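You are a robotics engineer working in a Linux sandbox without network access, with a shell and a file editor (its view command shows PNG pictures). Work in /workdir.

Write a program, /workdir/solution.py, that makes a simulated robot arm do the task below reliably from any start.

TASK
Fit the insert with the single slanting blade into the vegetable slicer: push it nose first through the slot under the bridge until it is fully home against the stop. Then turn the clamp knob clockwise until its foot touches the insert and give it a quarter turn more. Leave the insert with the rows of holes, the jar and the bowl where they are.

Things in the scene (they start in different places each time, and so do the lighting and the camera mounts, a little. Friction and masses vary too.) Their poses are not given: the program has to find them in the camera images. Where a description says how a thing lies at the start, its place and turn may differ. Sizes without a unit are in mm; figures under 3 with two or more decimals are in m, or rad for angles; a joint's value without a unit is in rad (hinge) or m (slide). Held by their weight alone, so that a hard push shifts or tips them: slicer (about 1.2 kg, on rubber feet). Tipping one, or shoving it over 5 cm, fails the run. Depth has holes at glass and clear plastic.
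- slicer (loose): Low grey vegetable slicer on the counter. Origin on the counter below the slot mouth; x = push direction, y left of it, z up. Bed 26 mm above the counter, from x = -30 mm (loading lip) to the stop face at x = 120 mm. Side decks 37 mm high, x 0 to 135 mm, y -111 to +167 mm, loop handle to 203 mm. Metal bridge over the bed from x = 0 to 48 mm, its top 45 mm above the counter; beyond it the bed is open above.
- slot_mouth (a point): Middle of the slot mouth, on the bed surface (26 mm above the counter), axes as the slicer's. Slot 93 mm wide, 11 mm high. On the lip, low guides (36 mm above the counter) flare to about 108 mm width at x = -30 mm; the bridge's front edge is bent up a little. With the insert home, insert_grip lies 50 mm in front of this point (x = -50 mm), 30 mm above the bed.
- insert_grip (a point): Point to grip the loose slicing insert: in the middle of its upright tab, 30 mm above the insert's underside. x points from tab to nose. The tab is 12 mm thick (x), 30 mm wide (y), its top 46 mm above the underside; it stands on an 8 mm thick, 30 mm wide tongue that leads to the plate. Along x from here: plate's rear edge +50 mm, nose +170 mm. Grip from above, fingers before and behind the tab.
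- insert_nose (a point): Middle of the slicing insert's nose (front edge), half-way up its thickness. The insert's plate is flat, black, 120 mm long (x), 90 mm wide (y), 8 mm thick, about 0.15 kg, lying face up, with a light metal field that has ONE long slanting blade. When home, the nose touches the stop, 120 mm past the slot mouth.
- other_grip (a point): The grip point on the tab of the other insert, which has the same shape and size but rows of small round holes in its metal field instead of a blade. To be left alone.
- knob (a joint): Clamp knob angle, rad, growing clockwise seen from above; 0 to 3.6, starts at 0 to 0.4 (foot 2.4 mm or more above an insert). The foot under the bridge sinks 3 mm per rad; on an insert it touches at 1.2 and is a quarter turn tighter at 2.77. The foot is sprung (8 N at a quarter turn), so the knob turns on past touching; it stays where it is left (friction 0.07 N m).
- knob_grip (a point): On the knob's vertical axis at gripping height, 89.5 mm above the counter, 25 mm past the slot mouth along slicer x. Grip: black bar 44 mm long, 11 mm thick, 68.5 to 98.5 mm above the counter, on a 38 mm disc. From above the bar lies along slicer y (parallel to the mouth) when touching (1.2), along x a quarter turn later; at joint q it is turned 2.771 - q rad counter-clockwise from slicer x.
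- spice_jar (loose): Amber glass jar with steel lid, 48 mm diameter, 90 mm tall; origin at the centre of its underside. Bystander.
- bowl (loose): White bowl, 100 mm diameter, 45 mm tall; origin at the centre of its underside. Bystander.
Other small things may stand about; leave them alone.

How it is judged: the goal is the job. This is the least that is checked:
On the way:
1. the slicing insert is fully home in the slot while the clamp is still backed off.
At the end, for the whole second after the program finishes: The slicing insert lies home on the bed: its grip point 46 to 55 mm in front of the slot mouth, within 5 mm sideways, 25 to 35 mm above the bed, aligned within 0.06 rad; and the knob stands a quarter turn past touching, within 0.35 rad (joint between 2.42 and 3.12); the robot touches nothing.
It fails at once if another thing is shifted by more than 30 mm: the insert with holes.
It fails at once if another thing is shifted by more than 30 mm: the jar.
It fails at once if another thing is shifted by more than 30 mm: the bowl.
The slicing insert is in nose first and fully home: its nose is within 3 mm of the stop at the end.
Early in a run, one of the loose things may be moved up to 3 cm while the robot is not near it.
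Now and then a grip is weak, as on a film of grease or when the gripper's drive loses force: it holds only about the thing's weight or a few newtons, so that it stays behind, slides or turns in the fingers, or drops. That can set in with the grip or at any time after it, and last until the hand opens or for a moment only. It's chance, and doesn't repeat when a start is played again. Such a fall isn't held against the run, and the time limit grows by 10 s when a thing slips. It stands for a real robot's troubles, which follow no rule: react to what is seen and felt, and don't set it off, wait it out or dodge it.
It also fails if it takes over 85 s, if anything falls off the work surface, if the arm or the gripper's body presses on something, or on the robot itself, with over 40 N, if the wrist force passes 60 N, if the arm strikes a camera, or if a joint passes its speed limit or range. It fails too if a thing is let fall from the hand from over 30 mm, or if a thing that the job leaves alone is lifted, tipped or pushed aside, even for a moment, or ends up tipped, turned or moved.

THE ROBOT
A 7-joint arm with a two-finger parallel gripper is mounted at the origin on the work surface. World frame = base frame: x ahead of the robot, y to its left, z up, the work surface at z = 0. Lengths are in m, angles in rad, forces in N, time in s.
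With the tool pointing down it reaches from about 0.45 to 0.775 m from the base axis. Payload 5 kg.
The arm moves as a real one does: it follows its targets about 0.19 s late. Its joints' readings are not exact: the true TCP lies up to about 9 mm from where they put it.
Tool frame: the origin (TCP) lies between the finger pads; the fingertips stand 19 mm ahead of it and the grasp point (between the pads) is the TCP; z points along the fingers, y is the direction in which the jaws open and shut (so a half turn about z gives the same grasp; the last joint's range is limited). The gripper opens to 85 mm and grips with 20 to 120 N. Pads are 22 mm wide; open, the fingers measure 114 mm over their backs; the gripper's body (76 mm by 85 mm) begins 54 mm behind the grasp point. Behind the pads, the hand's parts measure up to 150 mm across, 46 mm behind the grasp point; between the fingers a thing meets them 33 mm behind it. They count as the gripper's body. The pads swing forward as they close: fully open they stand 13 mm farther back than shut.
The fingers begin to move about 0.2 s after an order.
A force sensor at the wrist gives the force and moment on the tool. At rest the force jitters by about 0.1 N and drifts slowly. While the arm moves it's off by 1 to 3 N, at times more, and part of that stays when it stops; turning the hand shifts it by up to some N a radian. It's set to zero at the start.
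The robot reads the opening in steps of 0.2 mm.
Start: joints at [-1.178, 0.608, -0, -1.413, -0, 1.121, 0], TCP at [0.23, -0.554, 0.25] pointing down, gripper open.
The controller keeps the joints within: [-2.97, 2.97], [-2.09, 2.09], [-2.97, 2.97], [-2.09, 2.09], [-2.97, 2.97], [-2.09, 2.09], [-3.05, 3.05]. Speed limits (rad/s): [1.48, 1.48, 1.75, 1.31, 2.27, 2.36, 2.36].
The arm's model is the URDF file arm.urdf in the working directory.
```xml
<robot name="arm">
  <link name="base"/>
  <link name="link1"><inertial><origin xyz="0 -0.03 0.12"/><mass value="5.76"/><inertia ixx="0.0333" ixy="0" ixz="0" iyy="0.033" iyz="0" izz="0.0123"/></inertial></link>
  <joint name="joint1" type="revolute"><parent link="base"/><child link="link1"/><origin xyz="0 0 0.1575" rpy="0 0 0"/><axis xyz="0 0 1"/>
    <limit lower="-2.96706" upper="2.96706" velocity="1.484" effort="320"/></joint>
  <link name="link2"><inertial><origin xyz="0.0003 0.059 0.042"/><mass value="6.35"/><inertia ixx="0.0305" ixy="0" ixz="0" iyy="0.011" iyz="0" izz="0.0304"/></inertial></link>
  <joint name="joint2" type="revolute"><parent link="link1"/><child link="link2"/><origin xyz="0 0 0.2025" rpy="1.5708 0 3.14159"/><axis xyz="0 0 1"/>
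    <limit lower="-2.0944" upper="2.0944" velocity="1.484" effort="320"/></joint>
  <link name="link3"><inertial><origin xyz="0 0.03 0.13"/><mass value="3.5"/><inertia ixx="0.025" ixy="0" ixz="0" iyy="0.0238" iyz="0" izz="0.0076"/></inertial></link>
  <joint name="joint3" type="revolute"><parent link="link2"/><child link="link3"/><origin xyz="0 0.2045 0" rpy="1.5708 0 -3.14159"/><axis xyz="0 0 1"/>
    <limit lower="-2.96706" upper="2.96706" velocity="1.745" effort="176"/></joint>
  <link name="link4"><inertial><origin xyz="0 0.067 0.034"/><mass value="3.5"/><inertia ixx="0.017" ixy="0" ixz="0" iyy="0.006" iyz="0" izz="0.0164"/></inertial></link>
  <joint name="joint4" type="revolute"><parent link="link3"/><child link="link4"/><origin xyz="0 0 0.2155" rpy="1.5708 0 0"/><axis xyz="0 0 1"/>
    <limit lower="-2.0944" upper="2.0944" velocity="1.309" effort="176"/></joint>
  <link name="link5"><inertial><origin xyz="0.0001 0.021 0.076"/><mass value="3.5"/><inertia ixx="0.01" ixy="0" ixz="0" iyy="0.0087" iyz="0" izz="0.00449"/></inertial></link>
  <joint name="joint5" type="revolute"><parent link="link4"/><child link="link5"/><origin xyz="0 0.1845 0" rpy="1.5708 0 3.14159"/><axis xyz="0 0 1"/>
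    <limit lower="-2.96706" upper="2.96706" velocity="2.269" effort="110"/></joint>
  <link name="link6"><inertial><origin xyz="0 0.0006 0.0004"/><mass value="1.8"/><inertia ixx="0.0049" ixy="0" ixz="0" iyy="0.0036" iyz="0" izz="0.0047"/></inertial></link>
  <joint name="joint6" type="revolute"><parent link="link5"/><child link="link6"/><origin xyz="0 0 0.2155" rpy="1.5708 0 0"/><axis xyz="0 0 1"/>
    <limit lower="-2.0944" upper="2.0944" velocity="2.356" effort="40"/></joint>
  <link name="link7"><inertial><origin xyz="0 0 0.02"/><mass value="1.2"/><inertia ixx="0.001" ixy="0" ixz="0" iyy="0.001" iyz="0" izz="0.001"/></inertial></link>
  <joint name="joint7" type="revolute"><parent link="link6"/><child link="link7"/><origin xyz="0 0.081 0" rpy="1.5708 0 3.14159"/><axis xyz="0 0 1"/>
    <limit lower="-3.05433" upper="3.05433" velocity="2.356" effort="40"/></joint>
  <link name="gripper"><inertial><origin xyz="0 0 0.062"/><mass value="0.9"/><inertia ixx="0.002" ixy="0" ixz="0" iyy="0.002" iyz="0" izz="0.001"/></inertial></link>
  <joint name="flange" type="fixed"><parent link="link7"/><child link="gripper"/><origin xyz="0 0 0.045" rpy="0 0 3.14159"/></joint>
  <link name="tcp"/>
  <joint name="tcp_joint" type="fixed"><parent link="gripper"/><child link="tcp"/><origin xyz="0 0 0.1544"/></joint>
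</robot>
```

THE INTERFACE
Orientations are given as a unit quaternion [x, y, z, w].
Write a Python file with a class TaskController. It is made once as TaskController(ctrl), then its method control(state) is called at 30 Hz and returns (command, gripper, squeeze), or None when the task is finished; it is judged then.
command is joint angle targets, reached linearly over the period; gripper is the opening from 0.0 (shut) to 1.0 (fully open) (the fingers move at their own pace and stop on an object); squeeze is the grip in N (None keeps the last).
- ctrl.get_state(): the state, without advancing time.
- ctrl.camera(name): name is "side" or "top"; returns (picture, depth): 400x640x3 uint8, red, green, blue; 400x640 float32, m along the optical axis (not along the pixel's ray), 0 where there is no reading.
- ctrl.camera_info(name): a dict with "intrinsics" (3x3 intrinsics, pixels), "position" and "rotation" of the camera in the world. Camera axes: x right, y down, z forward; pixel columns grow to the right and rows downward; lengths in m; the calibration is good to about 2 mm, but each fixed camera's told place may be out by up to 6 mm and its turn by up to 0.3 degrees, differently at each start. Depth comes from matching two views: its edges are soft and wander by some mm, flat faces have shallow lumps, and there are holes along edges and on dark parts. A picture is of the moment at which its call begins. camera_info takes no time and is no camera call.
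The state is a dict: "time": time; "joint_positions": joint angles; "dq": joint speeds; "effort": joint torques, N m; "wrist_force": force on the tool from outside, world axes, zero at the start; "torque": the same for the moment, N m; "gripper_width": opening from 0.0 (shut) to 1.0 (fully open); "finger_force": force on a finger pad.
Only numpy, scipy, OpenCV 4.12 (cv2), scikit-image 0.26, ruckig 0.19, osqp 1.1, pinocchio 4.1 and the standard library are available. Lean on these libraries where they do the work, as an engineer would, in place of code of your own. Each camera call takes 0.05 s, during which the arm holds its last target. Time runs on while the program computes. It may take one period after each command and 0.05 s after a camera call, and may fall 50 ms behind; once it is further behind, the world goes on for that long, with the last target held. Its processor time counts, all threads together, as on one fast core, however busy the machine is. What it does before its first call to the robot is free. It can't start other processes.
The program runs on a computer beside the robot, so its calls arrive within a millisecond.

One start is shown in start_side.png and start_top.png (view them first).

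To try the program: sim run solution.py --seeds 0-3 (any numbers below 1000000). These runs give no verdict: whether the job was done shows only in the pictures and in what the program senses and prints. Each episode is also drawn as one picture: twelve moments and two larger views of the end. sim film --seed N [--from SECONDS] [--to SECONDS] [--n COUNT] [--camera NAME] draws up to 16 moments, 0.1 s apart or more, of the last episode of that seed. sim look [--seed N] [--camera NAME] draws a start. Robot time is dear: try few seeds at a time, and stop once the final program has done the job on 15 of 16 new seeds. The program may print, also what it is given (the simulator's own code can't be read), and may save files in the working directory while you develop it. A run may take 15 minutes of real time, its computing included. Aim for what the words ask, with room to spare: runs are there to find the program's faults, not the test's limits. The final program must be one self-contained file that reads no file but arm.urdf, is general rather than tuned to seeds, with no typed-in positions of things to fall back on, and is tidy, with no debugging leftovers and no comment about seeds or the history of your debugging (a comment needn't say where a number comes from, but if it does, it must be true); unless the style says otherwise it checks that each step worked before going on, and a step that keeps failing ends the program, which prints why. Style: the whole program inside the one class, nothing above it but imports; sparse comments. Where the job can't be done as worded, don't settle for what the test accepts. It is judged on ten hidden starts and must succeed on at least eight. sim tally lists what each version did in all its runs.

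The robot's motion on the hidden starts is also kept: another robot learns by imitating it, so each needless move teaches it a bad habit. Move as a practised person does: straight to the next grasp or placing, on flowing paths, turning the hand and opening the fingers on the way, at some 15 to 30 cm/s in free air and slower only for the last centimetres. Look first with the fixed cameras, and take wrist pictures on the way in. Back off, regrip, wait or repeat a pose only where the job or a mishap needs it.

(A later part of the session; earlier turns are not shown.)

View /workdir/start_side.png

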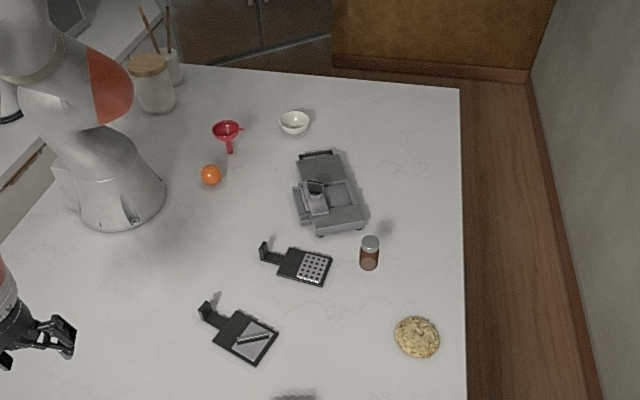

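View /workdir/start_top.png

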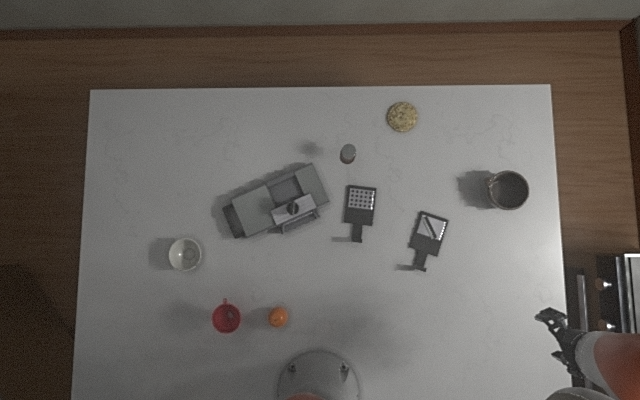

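```bash
cd /workdir; cat > l.py <<'E'
import pickle,numpy as np,sys
np.set_printoptions(precision=2,suppress=True,linewidth=200,formatter={'float':'{:7.2f}'.format})
d=pickle.load(open(sys.argv[1],'rb'));Rs=d['S'][:3,:3];n=int(sys.argv[2])
for i,(tag,st,pose,H) in enumerate(d['log']):
    if i%n==0 and (len(sys.argv)<4 or tag in sys.argv[3:]):
        print('%5.2f %-7s'%(st['time'],tag),(pose[:3]-d['S'][:3,3])@Rs*1e3,(H[:3,3]-pose[:3])@Rs*1e3,'F',st['wrist_force']@Rs,'M',st['torque']@Rs*10,'w %.1f ff %.0f'%(st['gripper_width']*85,st['finger_force']))
E
python l.py d/y1.pkl 7; python l.py d/y2.pkl 8 carry touch push home kclose turn
```

```text
 0.00 app     [-629.35 -447.17  250.31] [  -0.01   -0.00    0.00] F [   0.00    0.00    0.00] M [  -0.00   -0.12    0.03] w 85.0 ff 0
 0.33 app     [-625.24 -445.73  248.47] [  -3.83   -1.36    1.72] F [  -0.19   -0.15    0.11] M [  -0.08   -0.02    0.01] w 81.5 ff 0
 0.57 app     [-606.33 -439.06  239.97] [ -16.76   -5.89    7.47] F [   0.80    0.31    1.37] M [  -0.19    0.20    0.06] w 48.9 ff 0
 0.80 app     [-568.49 -425.72  222.98] [ -33.64  -12.03   15.09] F [  -0.39   -0.43    0.44] M [  -0.05    0.39   -0.03] w 46.7 ff 0
 1.03 app     [-514.32 -406.62  198.66] [ -48.47  -17.59   21.78] F [  -0.02    0.34    2.10] M [  -0.15    0.15    0.30] w 46.7 ff 0
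 1.27 app     [-450.87 -384.24  170.16] [ -57.14  -21.00   25.72] F [   3.77    3.35    0.72] M [   0.12   -0.01    0.63] w 46.7 ff 0
 1.50 app     [-387.41 -361.87  141.66] [ -57.58  -21.32   25.98] F [   3.29    4.86   -0.53] M [   0.23   -0.30    0.97] w 46.7 ff 0
 1.73 app     [-333.24 -342.77  117.34] [ -49.68  -18.43   22.47] F [   3.02    8.02   -1.10] M [   0.39   -0.51    1.19] w 46.7 ff 0
 1.97 app     [-295.41 -329.43  100.34] [ -35.30  -13.03   15.99] F [   2.57   10.22    0.41] M [   0.55   -0.57    1.15] w 46.7 ff 0
 2.20 app     [-276.49 -322.76   91.85] [ -18.33   -6.69    8.31] F [   2.35    9.23   -1.71] M [   0.46   -0.63    0.91] w 46.7 ff 0
 2.43 app     [-272.39 -321.31   90.00] [  -4.79   -1.70    2.17] F [  -0.84    8.46   -0.13] M [   0.62   -0.38    0.92] w 46.7 ff 0
 2.67 app     [-272.38 -321.31   90.00] [  -0.46   -0.15    0.20] F [  -0.50    8.78    0.24] M [   0.54   -0.11    1.00] w 46.7 ff 0
 2.90 down    [-272.38 -321.31   89.96] [  -0.03   -0.01    0.05] F [  -0.73    8.99   -0.26] M [   0.39   -0.08    0.81] w 46.7 ff 0
 3.23 down    [-272.48 -321.52   78.46] [   0.11    0.14   10.57] F [  -0.19    8.80    0.20] M [   0.29   -0.10    0.92] w 46.7 ff 0
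 3.47 down    [-272.73 -322.04   50.14] [   0.31    0.31   24.49] F [  -0.38    8.74    1.00] M [   0.55   -0.16    0.91] w 46.7 ff 0
 3.70 down    [-272.86 -322.31   35.28] [   0.17    0.18   13.81] F [  -0.83    8.38   -1.58] M [   0.58   -0.13    0.85] w 46.7 ff 0
 3.93 down    [-272.86 -322.31   35.00] [  -0.02    0.09    1.63] F [  -0.86    9.05   -0.48] M [   0.52    0.00    0.80] w 46.7 ff 0
 4.27 close   [-272.86 -322.31   35.00] [  -0.00    0.01    0.04] F [  -0.64    8.89    0.05] M [   0.54   -0.16    0.89] w 46.7 ff 0
 4.50 close   [-272.86 -322.31   35.00] [   0.00    0.00    0.01] F [  -0.46    9.05    0.21] M [   0.32   -0.08    0.89] w 38.4 ff 0
 4.73 close   [-272.86 -322.31   35.00] [   0.14   -0.17    0.19] F [  -1.82    9.58    4.77] M [  -0.08   -5.80    1.69] w 11.2 ff 59
 4.97 close   [-272.86 -322.31   35.00] [   0.13   -0.16    0.17] F [  -2.02    9.85    4.87] M [   0.01   -5.92    1.85] w 11.2 ff 59
 5.20 close   [-272.86 -322.31   35.00] [   0.12   -0.15    0.17] F [  -1.87    9.94    5.01] M [   0.11   -5.93    1.77] w 11.2 ff 59
 5.53 carry   [-272.86 -322.31   44.90] [   0.17   -0.13   -9.21] F [   0.72    8.85    2.14] M [  -0.78   -6.80    1.33] w 11.2 ff 58
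 5.77 carry   [-272.84 -322.23   77.47] [  -0.12    0.04  -28.19] F [  -0.58    9.13   -2.77] M [   0.96    1.21    0.76] w 11.2 ff 58
 6.00 carry   [-270.89 -315.71   98.96] [  -1.73   -6.06  -19.48] F [  -2.24    7.70   -0.39] M [   0.68    1.23    0.83] w 11.2 ff 58
 6.23 carry   [-263.61 -291.43  100.00] [  -6.37  -21.58   -2.79] F [  -0.67    8.89   -0.81] M [   0.35    1.20    0.83] w 11.2 ff 58
 6.47 carry   [-250.36 -247.18  100.00] [ -11.66  -39.44   -0.28] F [  -0.95    7.59   -2.23] M [   0.32    1.21    0.67] w 11.2 ff 58
 6.70 carry   [-232.72 -188.30  100.00] [ -15.35  -52.98   -0.07] F [  -4.20    6.31   -0.55] M [   0.56    1.16    0.96] w 11.2 ff 58
 6.93 carry   [-213.65 -124.63  100.00] [ -16.47  -57.84   -0.04] F [  -3.12    9.68   -1.38] M [   0.72    1.06    0.74] w 11.2 ff 58
 7.17 carry   [-196.48  -67.32  100.00] [ -14.86  -52.63   -0.03] F [  -1.28   10.80   -1.98] M [   0.88    1.16    0.82] w 11.2 ff 58
 7.40 carry   [-184.03  -25.73   99.68] [ -10.99  -38.83    0.29] F [  -1.97    8.47   -1.45] M [   1.00    1.06    0.81] w 11.2 ff 58
 7.63 carry   [-177.62   -4.34   93.13] [  -5.91  -20.74    5.73] F [  -1.92    9.25   -1.22] M [   1.15    0.88    0.69] w 11.2 ff 58
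 7.87 carry   [-176.20    0.40   83.19] [  -1.59   -5.50    8.60] F [  -1.95    9.39   -1.45] M [   1.04    1.06    0.68] w 11.2 ff 58
 8.10 carry   [-176.20    0.41   80.17] [  -0.23   -0.50    3.02] F [  -2.09    8.95   -1.17] M [   0.83    1.17    0.80] w 11.2 ff 58
 8.33 carry   [-176.20    0.41   80.17] [  -0.10   -0.01    0.25] F [  -1.87    8.50   -1.29] M [   0.72    1.32    0.75] w 11.2 ff 58
 8.67 carry   [-176.22    0.41   80.03] [  -0.05    0.03    0.11] F [  -2.10    8.86   -1.21] M [   0.57    1.05    0.79] w 11.2 ff 58
 8.90 carry   [-177.10    0.14   74.17] [   0.73    0.21    5.13] F [  -2.20    8.60   -0.92] M [   0.74    1.20    0.69] w 11.2 ff 58
 9.13 carry   [-177.99   -0.12   68.31] [   0.70    0.24    4.97] F [  -2.15    8.64   -1.06] M [   0.59    1.10    0.67] w 11.2 ff 58
 9.37 carry   [-178.01   -0.13   68.17] [   0.01    0.06    0.62] F [  -1.85    8.52   -1.40] M [   0.65    1.20    0.68] w 11.2 ff 58
 9.60 touch   [-178.01   -0.13   67.57] [  -0.06    0.02    0.61] F [  -1.65    8.64   -1.16] M [   0.60    1.24    0.55] w 11.2 ff 58
 9.83 touch   [-178.01   -0.13   66.17] [  -0.06    0.02    1.19] F [  -1.94    8.58   -1.13] M [   0.65    1.24    0.71] w 11.2 ff 58
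10.07 touch   [-178.01   -0.13   64.77] [  -0.07    0.02    1.24] F [  -1.76    8.61   -1.57] M [   0.55    1.18    0.86] w 11.2 ff 58
10.30 touch   [-178.01   -0.13   63.37] [  -0.07    0.02    1.25] F [  -1.61    8.12   -1.41] M [   0.58    1.16    0.63] w 11.2 ff 58
10.53 touch   [-178.01   -0.13   61.97] [  -0.07    0.02    1.25] F [  -1.54    8.46   -1.55] M [   0.76    1.21    0.64] w 11.2 ff 58
10.77 touch   [-178.01   -0.13   60.57] [  -0.01   -0.00    1.28] F [  -2.69    8.30    1.47] M [   1.70   -1.42    0.98] w 11.2 ff 59
11.00 touch   [-178.01   -0.13   60.57] [   0.10   -0.05    0.27] F [  -3.64    8.09    4.93] M [   2.53   -4.90    1.02] w 11.2 ff 59
11.33 touch   [-178.01   -0.13   61.70] [   0.13   -0.06   -1.02] F [  -3.73    8.39    5.51] M [   2.73   -5.07    1.05] w 11.2 ff 59
11.57 touch   [-178.01   -0.13   61.70] [   0.22   -0.03   -0.15] F [  -0.82    8.64    1.16] M [   2.46   -5.45    0.83] w 11.2 ff 59
11.80 push    [-176.41   -0.13   61.82] [  -1.40    0.01   -0.09] F [  -1.99    8.35    1.12] M [   1.76   -2.96    0.90] w 11.2 ff 59
12.03 push    [-173.61   -0.13   62.14] [  -2.47   -0.01   -0.24] F [  -2.31    7.83    1.14] M [   1.48   -0.95    1.00] w 11.2 ff 59
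12.27 push    [-170.81   -0.13   62.21] [  -2.58    0.00   -0.09] F [  -2.36    8.74   -0.02] M [   1.25   -0.25    0.86] w 11.2 ff 59
12.50 push    [-168.01   -0.13   62.32] [  -2.59    0.00   -0.11] F [  -2.54    8.90    0.61] M [   1.24   -0.12    0.85] w 11.2 ff 59
12.73 push    [-165.21   -0.13   62.46] [  -2.60    0.01   -0.14] F [  -2.71    8.59    0.54] M [   1.17    0.11    0.72] w 11.2 ff 59
12.97 push    [-162.41   -0.13   62.47] [  -2.61    0.01   -0.04] F [  -2.03    8.68   -0.27] M [   1.06    0.34    0.85] w 11.2 ff 59
13.20 push    [-159.61   -0.13   62.47] [  -2.61    0.01   -0.03] F [  -2.75    8.50    0.02] M [   1.04    0.25    0.84] w 11.2 ff 59
13.43 push    [-156.81   -0.13   62.48] [  -2.60    0.01   -0.02] F [  -2.30    8.69   -0.05] M [   1.13   -0.04    0.84] w 11.2 ff 59
13.67 push    [-154.01   -0.13   62.49] [  -2.60    0.01   -0.02] F [  -1.76    8.39   -0.18] M [   1.00   -0.01    0.70] w 11.2 ff 59
13.90 push    [-151.21   -0.13   62.49] [  -2.59    0.00   -0.01] F [  -2.26    8.85   -0.30] M [   1.00   -0.12    0.92] w 11.2 ff 59
14.13 push    [-148.41   -0.13   62.51] [  -2.59    0.00   -0.02] F [  -2.50    8.74   -0.05] M [   1.13   -0.22    0.92] w 11.2 ff 59
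14.37 push    [-145.61   -0.13   62.57] [  -2.60    0.00   -0.05] F [  -2.78    8.74   -0.16] M [   1.09   -0.06    0.96] w 11.2 ff 59
14.60 push    [-142.81   -0.13   62.57] [  -2.60    0.00   -0.02] F [  -1.92    8.80   -0.47] M [   0.98   -0.03    0.83] w 11.2 ff 59
14.83 push    [-135.81   -0.13   62.58] [  -5.89   -0.00   -0.01] F [  -2.30    8.72    0.11] M [   1.32    0.01    0.92] w 11.2 ff 59
15.07 push    [-128.81   -0.13   62.64] [  -6.39   -0.00   -0.06] F [  -2.46    8.46    0.48] M [   1.13   -0.24    0.66] w 11.2 ff 59
15.30 push    [-121.81   -0.13   62.67] [  -6.44   -0.00   -0.03] F [  -2.72    9.20   -0.54] M [   1.15   -0.17    0.91] w 11.2 ff 59
15.53 push    [-114.81   -0.13   62.73] [  -6.43   -0.01   -0.05] F [  -2.53    8.91   -0.13] M [   1.25   -0.36    0.91] w 11.2 ff 59
15.77 push    [-107.81   -0.13   62.73] [  -6.44    0.00   -0.01] F [  -2.19    9.29   -0.65] M [   1.31   -0.35    1.03] w 11.2 ff 59
16.00 push    [-100.81   -0.13   62.83] [  -6.44    0.02   -0.10] F [  -3.01    8.13    0.78] M [   2.14   -0.47    1.41] w 11.2 ff 59
16.23 push    [ -93.81   -0.13   62.92] [  -6.46    0.06   -0.10] F [  -2.88    9.77    0.37] M [   3.31    0.14    1.67] w 11.2 ff 59
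16.47 push    [ -86.81   -0.12   62.99] [  -6.48    0.10   -0.10] F [  -3.07   10.03   -0.20] M [   4.26    0.55    2.00] w 11.2 ff 59
16.70 push    [ -79.81   -0.06   63.06] [  -6.50    0.10   -0.11] F [  -3.53   10.50    0.62] M [   5.51    0.77    2.30] w 11.2 ff 59
16.93 push    [ -72.81    0.05   63.15] [  -6.52    0.09   -0.12] F [  -3.07   10.77    0.80] M [   6.51    1.20    2.51] w 11.2 ff 59
17.17 push    [ -65.81    0.25   63.26] [  -6.53    0.01   -0.14] F [  -3.03   11.19    0.41] M [   6.59    1.32    2.21] w 11.2 ff 59
17.40 push    [ -58.81    0.34   63.27] [  -6.52    0.10   -0.06] F [  -3.48   10.23   -0.04] M [   6.14    1.19    2.08] w 11.2 ff 59
17.63 push    [ -55.41    0.52   63.34] [  -3.45    0.05   -0.11] F [  -3.31   10.99    0.26] M [   6.50    1.11    1.94] w 11.2 ff 59
17.87 push    [ -52.61    0.69   63.40] [  -2.72    0.01   -0.10] F [  -2.30   10.28    0.53] M [   5.10    0.99    1.51] w 11.2 ff 59
18.10 push    [ -49.81    0.72   63.41] [  -2.65    0.09   -0.06] F [  -2.43    9.65   -0.08] M [   4.07    0.95    1.34] w 11.2 ff 59
18.33 push    [ -47.01    0.72   63.45] [  -2.65    0.13   -0.07] F [  -2.73    9.60    0.05] M [   4.51    0.94    1.65] w 11.2 ff 59
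18.57 push    [ -44.21    0.75   63.53] [  -2.66    0.13   -0.11] F [  -3.63   10.34    0.37] M [   5.11    1.23    1.33] w 11.2 ff 59
18.80 push    [ -41.41    0.79   63.53] [  -2.67    0.14   -0.07] F [  -2.85   10.15   -0.27] M [   5.43    1.31    1.49] w 11.2 ff 59
19.03 push    [ -38.61    0.82   63.73] [  -2.96    0.13   -0.30] F [  -8.01    9.47    1.93] M [   4.17    8.36    1.41] w 11.2 ff 59
19.27 push    [ -35.81    0.82   63.98] [  -3.00    0.09   -0.36] F [  -6.98    8.91    0.62] M [   3.32    8.92    0.47] w 11.2 ff 59
19.50 push    [ -33.01    0.82   64.04] [  -3.03    0.07   -0.24] F [  -7.07    8.98    0.61] M [   2.34    9.60    0.49] w 11.2 ff 59
19.73 home    [ -32.61    0.82   64.04] [  -1.01    0.03   -0.18] F [  -7.43    8.55    0.08] M [   1.45   10.07    0.73] w 11.2 ff 59
19.97 home    [ -32.61    0.82   64.04] [  -0.53    0.03   -0.17] F [  -7.23    8.68    0.16] M [   1.58   10.24    0.98] w 11.2 ff 59
20.30 home    [ -32.61    0.82   64.04] [  -0.31    0.01   -0.13] F [  -2.84    8.75   -0.35] M [   0.80    0.15    0.70] w 14.7 ff 0
20.53 home    [ -32.61    0.82   64.04] [   0.00    0.00    0.00] F [  -2.20    8.56   -0.46] M [   0.51   -0.11    0.62] w 38.3 ff 0
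20.77 up      [ -32.61    0.82   66.70] [  -0.00   -0.00   -2.65] F [  -1.99    8.51   -0.16] M [   0.48   -0.01    0.62] w 38.3 ff 0
21.00 up      [ -32.61    0.82   95.71] [  -0.11    0.03  -25.32] F [  -1.63    9.14   -1.12] M [   0.52   -0.10    0.74] w 38.3 ff 0
21.23 up      [ -32.61    0.82  131.28] [   0.12   -0.03  -31.14] F [  -3.14    9.02   -0.93] M [   0.64   -0.07    0.69] w 38.3 ff 0
21.47 up      [ -32.61    0.82  139.04] [   0.25   -0.07   -8.61] F [  -2.11    8.31    1.29] M [   0.64   -0.00    0.69] w 38.3 ff 0
21.70 up      [ -32.61    0.82  139.04] [   0.06   -0.02   -0.75] F [  -2.13    8.44    0.48] M [   0.51   -0.04    0.88] w 38.3 ff 0
22.03 up      [ -30.99    0.82  139.04] [  -1.59   -0.00   -0.02] F [  -1.88    8.86   -0.22] M [   0.59    0.03    0.68] w 38.3 ff 0
22.27 up      [ -16.87    0.82  139.04] [ -12.41   -0.02    0.01] F [  -1.38    8.06   -0.06] M [   0.62    0.26    0.53] w 38.3 ff 0
22.50 up      [   8.79    0.82  139.04] [ -22.55   -0.06    0.04] F [  -4.85    7.92    0.74] M [   0.71    0.15    0.60] w 38.3 ff 0
22.73 up      [  32.27    0.82  139.04] [ -21.13   -0.08    0.03] F [  -4.47    5.48    0.20] M [   0.52   -0.08    0.50] w 38.3 ff 0
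22.97 up      [  42.01    0.82  139.04] [  -9.50   -0.03   -0.01] F [  -3.43    6.47    0.74] M [   0.48   -0.33    0.25] w 38.3 ff 0
23.20 up      [  42.39    0.82  139.04] [  -1.25    0.01   -0.03] F [  -3.72    5.81    0.12] M [   0.49   -0.07    0.14] w 38.3 ff 0
23.53 kdown   [  42.39    0.82  138.82] [  -0.03   -0.00    0.22] F [  -4.85    5.67    0.10] M [   0.42    0.04   -0.05] w 38.3 ff 0
23.77 kdown   [  42.39    0.82  127.20] [   0.05   -0.01   10.44] F [  -4.55    5.48    0.73] M [   0.41    0.07   -0.11] w 38.3 ff 0
24.00 kdown   [  42.39    0.82  105.03] [   0.10   -0.02   19.23] F [  -3.82    6.78    0.52] M [   0.47    0.14   -0.02] w 38.3 ff 0
24.23 kdown   [  42.39    0.82   96.03] [  -0.01    0.00    8.60] F [  -5.01    6.01   -0.12] M [   0.49    0.07    0.02] w 38.3 ff 0
24.47 kdown   [  42.39    0.82   96.00] [  -0.04    0.01    0.88] F [  -4.92    5.67    0.04] M [   0.33    0.21    0.11] w 38.3 ff 0
24.70 kclose  [  42.39    0.82   96.00] [  -0.01    0.00    0.07] F [  -4.53    5.95    0.22] M [   0.47    0.09   -0.12] w 38.3 ff 0
24.93 kclose  [  42.39    0.82   96.00] [   0.00    0.00    0.01] F [  -4.62    5.97    0.05] M [   0.47    0.03   -0.13] w 25.0 ff 0
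25.17 kclose  [  42.10    0.44   96.00] [   0.10   -0.01    0.16] F [  -7.44    3.64    5.47] M [  -3.19    5.78    0.14] w 10.4 ff 33
25.40 kclose  [  42.08    0.40   96.00] [   0.06   -0.03    0.16] F [  -5.75    5.33    4.66] M [   0.15    2.41   -0.00] w 10.4 ff 32
25.63 turn    [  42.08    0.40   96.00] [   0.06   -0.04    0.16] F [  -5.62    5.58    4.69] M [   0.76    1.95   -0.01] w 10.4 ff 32
25.87 turn    [  42.08    0.40   96.00] [   0.05   -0.04    0.16] F [  -5.66    5.99    4.35] M [   0.90    1.98    0.65] w 10.4 ff 33
26.10 turn    [  42.08    0.40   96.00] [   0.05   -0.03    0.16] F [  -5.41    5.52    4.34] M [   1.28    1.82    0.73] w 10.4 ff 33
26.33 turn    [  42.08    0.40   96.00] [   0.08    0.02    0.16] F [  -4.61    6.75    4.16] M [   2.66    0.82    0.89] w 10.4 ff 33
26.57 turn    [  42.10    0.44   96.00] [   0.14    0.07    0.17] F [  -3.78    8.72    2.90] M [   4.99   -1.51    0.97] w 10.4 ff 33
26.80 turn    [  42.26    0.79   96.00] [   0.14   -0.06    0.18] F [  -2.93    9.50    3.43] M [   6.70   -5.15    1.11] w 10.4 ff 33
27.03 turn    [  42.65    1.41   96.00] [   0.00   -0.49    0.19] F [   0.53    9.24    2.89] M [   1.43   -7.97    1.40] w 10.4 ff 33
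27.27 turn    [  43.27    1.26   96.00] [  -0.25   -0.20    0.19] F [   0.88    5.32    1.76] M [  -4.92   -7.28    1.87] w 10.4 ff 33
27.50 turn    [  43.86    1.08   96.00] [  -0.35   -0.11    0.18] F [  -0.46    5.79    4.11] M [  -3.08   -2.69    2.10] w 10.4 ff 32
27.73 turn    [  44.27    0.89   96.00] [  -0.37   -0.16    0.18] F [  -1.93    4.57    4.20] M [  -4.50    1.94    2.27] w 10.4 ff 32
27.97 turn    [  44.45    0.81   96.00] [  -0.33   -0.33    0.17] F [  -2.28    2.98    5.90] M [  -7.25    5.09    2.12] w 10.4 ff 32
28.20 turn    [  44.71    0.56   96.00] [  -0.46   -0.28    0.16] F [  -3.32    2.39    6.67] M [  -8.04    8.80    2.22] w 10.4 ff 32
28.43 turn    [  44.56    0.17   96.00] [  -0.23   -0.05    0.15] F [  -5.36    2.37    7.52] M [  -5.22   11.24    2.29] w 10.4 ff 32
28.67 turn    [  44.55    0.15   96.00] [  -0.24   -0.14    0.15] F [  -4.00    4.28    7.20] M [  -1.52    9.38    2.15] w 10.4 ff 32
28.90 turn    [  44.55    0.15   96.00] [  -0.25   -0.16    0.15] F [  -3.40    4.81    7.22] M [  -1.03    9.14    2.21] w 10.4 ff 32
29.23 turn    [  44.55    0.15   96.00] [  -0.25   -0.16    0.15] F [  -3.40    4.36    7.21] M [  -1.00    9.07    2.19] w 10.4 ff 32
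29.47 turn    [  44.55    0.15   96.00] [   0.00   -0.00    0.00] F [   3.33    5.56   -0.20] M [   0.52   -0.41    1.02] w 37.5 ff 0
29.70 end     [  44.55    0.15   96.31] [   0.00   -0.00   -0.30] F [   3.30    5.66   -0.31] M [   0.41   -0.33    1.09] w 38.3 ff 0
29.93 end     [  44.55    0.15  112.51] [  -0.07    0.02  -14.56] F [   3.51    5.30   -1.02] M [   0.51   -0.29    0.94] w 38.3 ff 0
30.17 end     [  44.55    0.15  143.41] [  -0.01    0.00  -26.81] F [   3.31    5.67   -1.09] M [   0.42   -0.30    1.04] w 38.3 ff 0
30.40 end     [  44.55    0.15  155.96] [   0.17   -0.04  -11.98] F [   4.52    5.87    0.13] M [   0.31   -0.32    1.03] w 38.3 ff 0
30.63 end     [  44.55    0.15  156.00] [   0.08   -0.02   -1.22] F [   3.67    4.91    0.27] M [   0.34   -0.24    1.01] w 38.3 ff 0
 5.52 carry   [-182.35 -435.22   39.19] [   0.22   -0.12   -4.01] F [  -3.48  -12.85    2.82] M [  -4.26   -6.12    0.80] w 11.2 ff 59
 5.78 carry   [-182.35 -435.20   72.55] [  -0.13    0.06  -26.65] F [  -3.13  -13.46   -2.44] M [  -4.51    2.68    1.16] w 11.2 ff 58
 6.05 carry   [-182.34 -426.33   98.96] [   0.11   -8.11  -19.47] F [  -3.52  -12.90   -1.17] M [  -4.73    2.44    1.41] w 11.2 ff 58
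 6.32 carry   [-182.32 -386.71  100.00] [   0.12  -32.43   -1.96] F [  -4.55  -14.36   -0.72] M [  -5.10    2.68    1.28] w 11.2 ff 58
 6.58 carry   [-182.27 -312.95  100.00] [   0.47  -59.04   -0.14] F [  -4.77  -14.58   -2.25] M [  -4.93    2.60    1.17] w 11.2 ff 58
 6.85 carry   [-182.20 -218.02  100.00] [   1.21  -75.39   -0.03] F [  -2.19  -13.14   -0.23] M [  -4.44    2.67    1.22] w 11.2 ff 58
 7.12 carry   [-182.14 -123.10  100.00] [  10.63  -75.59    2.95] F [  -3.72  -11.09   -0.31] M [  -3.90    1.97    1.18] w 11.2 ff 58
 7.38 carry   [-182.09  -49.33   99.99] [   2.56  -58.37    0.41] F [  -4.79  -11.16   -1.62] M [  -3.52    3.11    1.40] w 11.2 ff 58
 7.65 carry   [-182.06   -9.71   94.53] [   0.70  -31.53    4.80] F [  -5.35  -11.72   -1.83] M [  -3.13    2.88    1.35] w 11.2 ff 59
 7.92 carry   [-182.05   -0.84   83.16] [   0.11   -7.46    8.64] F [  -4.68   -9.47   -1.19] M [  -3.16    2.75    1.27] w 11.2 ff 59
 8.18 carry   [-182.05   -0.82   80.14] [  -0.09   -0.54    2.25] F [  -4.52  -11.74   -2.01] M [  -3.78    2.81    1.25] w 11.2 ff 59
 8.45 carry   [-182.05   -0.82   80.14] [  -0.08   -0.06    0.10] F [  -4.72  -11.95   -1.12] M [  -3.95    3.03    1.21] w 11.2 ff 59
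 8.82 carry   [-182.44    0.42   78.52] [   0.31   -1.26    1.56] F [  -4.89  -12.00   -1.75] M [  -3.84    2.96    1.23] w 11.2 ff 59
 9.08 carry   [-184.51    7.17   69.76] [   1.54   -5.12    6.58] F [  -5.41  -12.73   -1.15] M [  -3.95    3.02    1.33] w 11.2 ff 59
 9.35 carry   [-184.89    8.42   68.14] [   0.22   -1.04    1.27] F [  -4.00  -11.66   -2.17] M [  -3.40    2.86    1.24] w 11.2 ff 58
 9.62 touch   [-184.89    8.42   67.74] [  -0.06   -0.09    0.43] F [  -4.45  -12.10   -1.96] M [  -3.76    2.97    1.25] w 11.2 ff 59
 9.88 touch   [-184.89    8.42   66.14] [  -0.06   -0.03    1.19] F [  -4.58  -12.40   -1.87] M [  -3.82    3.00    1.12] w 11.2 ff 59
10.15 touch   [-184.89    8.42   64.54] [  -0.07   -0.03    1.24] F [  -4.43  -11.57   -1.72] M [  -3.71    2.88    1.15] w 11.2 ff 59
10.42 touch   [-184.89    8.42   62.94] [  -0.07   -0.03    1.25] F [  -4.72  -11.88   -1.27] M [  -3.89    2.88    1.33] w 11.2 ff 59
10.68 touch   [-184.89    8.42   61.74] [   0.02    0.02    0.90] F [  -5.19  -12.00    2.11] M [  -2.93   -0.38    1.17] w 11.2 ff 59
10.95 touch   [-184.89    8.42   61.74] [   0.10    0.06    0.14] F [  -6.36  -12.10    4.41] M [  -2.41   -2.47    1.40] w 11.2 ff 59
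11.32 touch   [-184.89    8.42   62.84] [   0.14    0.07   -0.51] F [  -5.17  -12.18    1.82] M [  -2.54   -2.66    1.15] w 11.2 ff 59
11.58 push    [-184.09    8.42   62.88] [  -0.68    0.05   -0.04] F [  -4.20  -11.74   -0.08] M [  -2.57   -1.63    1.04] w 11.2 ff 59
11.85 push    [-180.89    8.42   63.15] [  -2.44    0.01   -0.20] F [  -5.44  -12.20    0.33] M [  -3.01    0.95    1.48] w 11.2 ff 59
12.12 push    [-177.69    8.42   63.22] [  -2.58    0.01   -0.07] F [  -4.76  -11.86   -0.27] M [  -3.10    1.39    1.34] w 11.2 ff 59
12.38 push    [-174.49    8.42   63.29] [  -2.61    0.04   -0.07] F [  -6.21  -10.59    0.17] M [  -1.51    2.44    2.34] w 11.2 ff 59
12.65 push    [-171.29    8.55   63.44] [  -2.67    0.00   -0.13] F [  -6.23   -9.64    0.03] M [   1.33    4.06    4.08] w 11.2 ff 59
12.92 push    [-168.09    8.88   63.52] [  -2.72   -0.09   -0.10] F [  -6.98   -9.37   -0.39] M [   3.41    5.48    5.32] w 11.2 ff 59
13.18 push    [-164.89    9.16   63.56] [  -2.63   -0.07   -0.03] F [  -5.72   -9.28   -0.48] M [   1.96    3.22    4.81] w 11.2 ff 59
13.45 push    [-161.69    9.36   63.58] [  -2.63   -0.03   -0.03] F [  -6.38   -9.31   -0.14] M [   1.33    3.29    4.39] w 11.2 ff 59
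13.72 push    [-158.49    9.56   63.59] [  -2.63   -0.02   -0.01] F [  -5.76  -10.09   -0.98] M [   0.53    2.78    3.80] w 11.2 ff 59
13.98 push    [-155.29    9.65   63.64] [  -2.62    0.04   -0.05] F [  -6.10  -10.21    0.29] M [   0.16    2.94    3.63] w 11.2 ff 59
14.25 push    [-152.09    9.74   63.67] [  -2.63    0.03   -0.04] F [  -5.58  -10.44   -0.50] M [  -0.01    2.79    3.40] w 11.2 ff 59
14.52 push    [-147.69    9.76   63.68] [  -3.82    0.08   -0.02] F [  -5.56  -10.44   -0.49] M [  -0.48    2.72    3.25] w 11.2 ff 59
14.78 push    [-139.69    9.78   63.70] [  -6.28    0.09   -0.03] F [  -5.58  -10.35   -0.00] M [  -0.03    2.38    3.39] w 11.2 ff 59
15.05 push    [-131.69    9.80   63.74] [  -6.46    0.11   -0.04] F [  -5.90  -11.01    0.36] M [   0.04    2.62    3.56] w 11.2 ff 59
15.32 push    [-123.69    9.88   63.81] [  -6.47    0.07   -0.05] F [  -5.74  -10.82   -0.48] M [  -0.33    2.46    3.48] w 11.2 ff 59
15.58 push    [-115.69    9.91   63.89] [  -6.47    0.10   -0.07] F [  -5.26  -11.16   -0.38] M [  -0.15    2.22    3.42] w 11.2 ff 59
15.85 push    [-107.69    9.97   63.95] [  -6.47    0.07   -0.05] F [  -5.87  -10.25   -0.26] M [   0.17    2.75    3.42] w 11.2 ff 59
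16.12 push    [ -99.69   10.05   63.99] [  -6.47    0.08   -0.05] F [  -5.38  -10.47   -0.12] M [  -0.19    2.42    3.35] w 11.2 ff 59
16.38 push    [ -91.69   10.05   64.08] [  -6.47    0.12   -0.08] F [  -6.21  -10.85   -0.30] M [   0.01    2.37    3.48] w 11.2 ff 59
16.65 push    [ -83.69   10.13   64.12] [  -6.47    0.08   -0.05] F [  -5.78  -10.24   -0.22] M [   0.26    2.65    3.61] w 11.2 ff 59
16.92 push    [ -75.69   10.19   64.20] [  -6.47    0.09   -0.08] F [  -5.35  -10.86   -0.46] M [  -0.33    2.18    3.32] w 11.2 ff 59
17.18 push    [ -67.69   10.23   64.36] [  -6.48    0.10   -0.14] F [  -5.98  -10.18   -0.65] M [  -0.03    2.53    3.46] w 11.2 ff 59
17.45 push    [ -62.69   10.24   64.36] [  -3.74    0.12   -0.03] F [  -5.77  -10.90   -0.96] M [  -0.13    2.75    3.45] w 11.2 ff 59
17.72 push    [ -59.49   10.31   64.36] [  -2.70    0.06   -0.01] F [  -6.50   -9.72   -0.76] M [  -0.04    2.60    3.47] w 11.2 ff 59
17.98 push    [ -56.29   10.40   64.41] [  -2.63    0.03   -0.05] F [  -5.89  -10.42   -0.22] M [  -0.51    2.30    3.05] w 11.2 ff 59
18.25 push    [ -53.09   10.42   64.44] [  -2.63    0.09   -0.03] F [  -6.07  -11.22   -0.67] M [  -0.63    2.45    3.06] w 11.2 ff 59
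18.52 push    [ -49.89   10.42   64.48] [  -2.63    0.10   -0.05] F [  -5.51  -10.97   -0.24] M [  -0.78    2.43    3.08] w 11.2 ff 59
18.78 push    [ -46.69   10.43   64.72] [  -2.98    0.02   -0.32] F [  -9.94  -11.34    1.20] M [  -2.38    9.89    2.82] w 11.2 ff 59
19.05 push    [ -43.49   10.43   64.94] [  -3.00    0.00   -0.29] F [  -9.01  -12.13    0.06] M [  -2.58   10.36    2.08] w 11.2 ff 59
19.32 push    [ -40.29   10.43   65.03] [  -3.01   -0.00   -0.22] F [  -9.49  -11.77   -0.85] M [  -2.47   10.79    1.60] w 11.2 ff 59
19.58 home    [ -39.89   10.43   65.03] [  -0.80   -0.02   -0.16] F [  -8.49  -11.35   -0.58] M [  -2.36   10.54    1.22] w 11.2 ff 59
19.95 home    [ -39.89   10.43   65.03] [  -0.45   -0.02   -0.15] F [  -9.12  -11.59   -0.08] M [  -2.43   10.76    1.13] w 11.2 ff 59
20.22 home    [ -39.89   10.43   65.03] [  -0.00    0.00   -0.00] F [  -4.68  -11.68    0.35] M [  -3.80    1.58    1.26] w 29.3 ff 0
24.68 kclose  [  35.11   10.43   96.00] [   0.00   -0.00    0.01] F [   1.65  -12.25    0.14] M [  -3.98   -0.86    1.10] w 34.6 ff 0
24.95 kclose  [  34.79   10.18   96.00] [   0.25    0.02    0.16] F [   0.98  -14.27    4.18] M [  -6.75   -0.17    1.33] w 10.4 ff 33
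25.22 kclose  [  34.79   10.18   96.00] [   0.20   -0.02    0.17] F [   2.23  -13.30    3.30] M [  -4.74   -3.19    1.34] w 10.4 ff 32
25.48 turn    [  34.79   10.18   96.00] [   0.20   -0.02    0.17] F [   2.11  -13.03    3.20] M [  -4.62   -3.20    1.35] w 10.4 ff 32
25.75 turn    [  34.79   10.18   96.00] [   0.19   -0.02    0.17] F [   1.94  -13.19    3.77] M [  -4.53   -2.96    1.75] w 10.4 ff 33
26.02 turn    [  34.79   10.18   96.00] [   0.21    0.03    0.17] F [   2.12  -12.60    3.19] M [  -3.03   -3.95    1.71] w 10.4 ff 33
26.28 turn    [  34.79   10.19   96.00] [   0.31    0.15    0.19] F [   2.69  -10.47    1.19] M [   0.65   -7.19    1.97] w 10.4 ff 33
26.55 turn    [  34.81   10.28   96.00] [   0.38    0.18    0.19] F [   2.87   -9.92   -0.39] M [   2.99   -9.22    2.05] w 10.4 ff 33
26.82 turn    [  34.78   10.41   96.00] [   0.44    0.13    0.18] F [  -1.02  -11.33   -0.06] M [   1.31   -9.07    2.17] w 10.4 ff 31
27.08 turn    [  34.56   10.46   96.00] [   0.62    0.07    0.18] F [  -0.40  -11.27    0.22] M [  -0.43   -9.38    2.26] w 10.4 ff 30
27.35 turn    [  34.06   10.68   96.00] [   0.86   -0.19    0.18] F [  -3.36   -8.90   -0.17] M [  -1.98   -8.66    2.08] w 10.4 ff 29
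27.62 turn    [  33.10   11.35   96.00] [   1.16   -0.66    0.16] F [  -4.22   -7.67    1.33] M [  -3.11   -7.72    1.90] w 10.4 ff 29
27.88 turn    [  31.93   12.32   96.00] [   1.32   -0.94    0.16] F [  -4.41   -6.87    0.53] M [  -3.22   -7.40    1.90] w 10.4 ff 29
28.15 turn    [  30.98   13.52   96.00] [   1.16   -1.16    0.15] F [  -3.42   -5.66   -0.30] M [  -3.95   -7.66    1.69] w 10.4 ff 29
28.42 turn    [  29.91   14.90   96.00] [   1.21   -1.29    0.15] F [  -4.56   -5.52    1.61] M [  -3.97   -7.57    1.69] w 10.4 ff 29
28.68 turn    [  29.78   15.08   96.00] [   0.50   -0.33    0.15] F [  -3.75   -5.23    0.87] M [  -3.93   -7.50    1.56] w 10.4 ff 29
29.05 turn    [  29.78   15.08   96.00] [   0.38   -0.18    0.15] F [  -4.09   -5.04    1.01] M [  -3.90   -7.59    1.69] w 10.4 ff 29
29.32 turn    [  29.78   15.08   96.00] [   0.00    0.00    0.00] F [  -6.31   -2.73    0.06] M [  -0.77    2.21    0.43] w 38.1 ff 0
```

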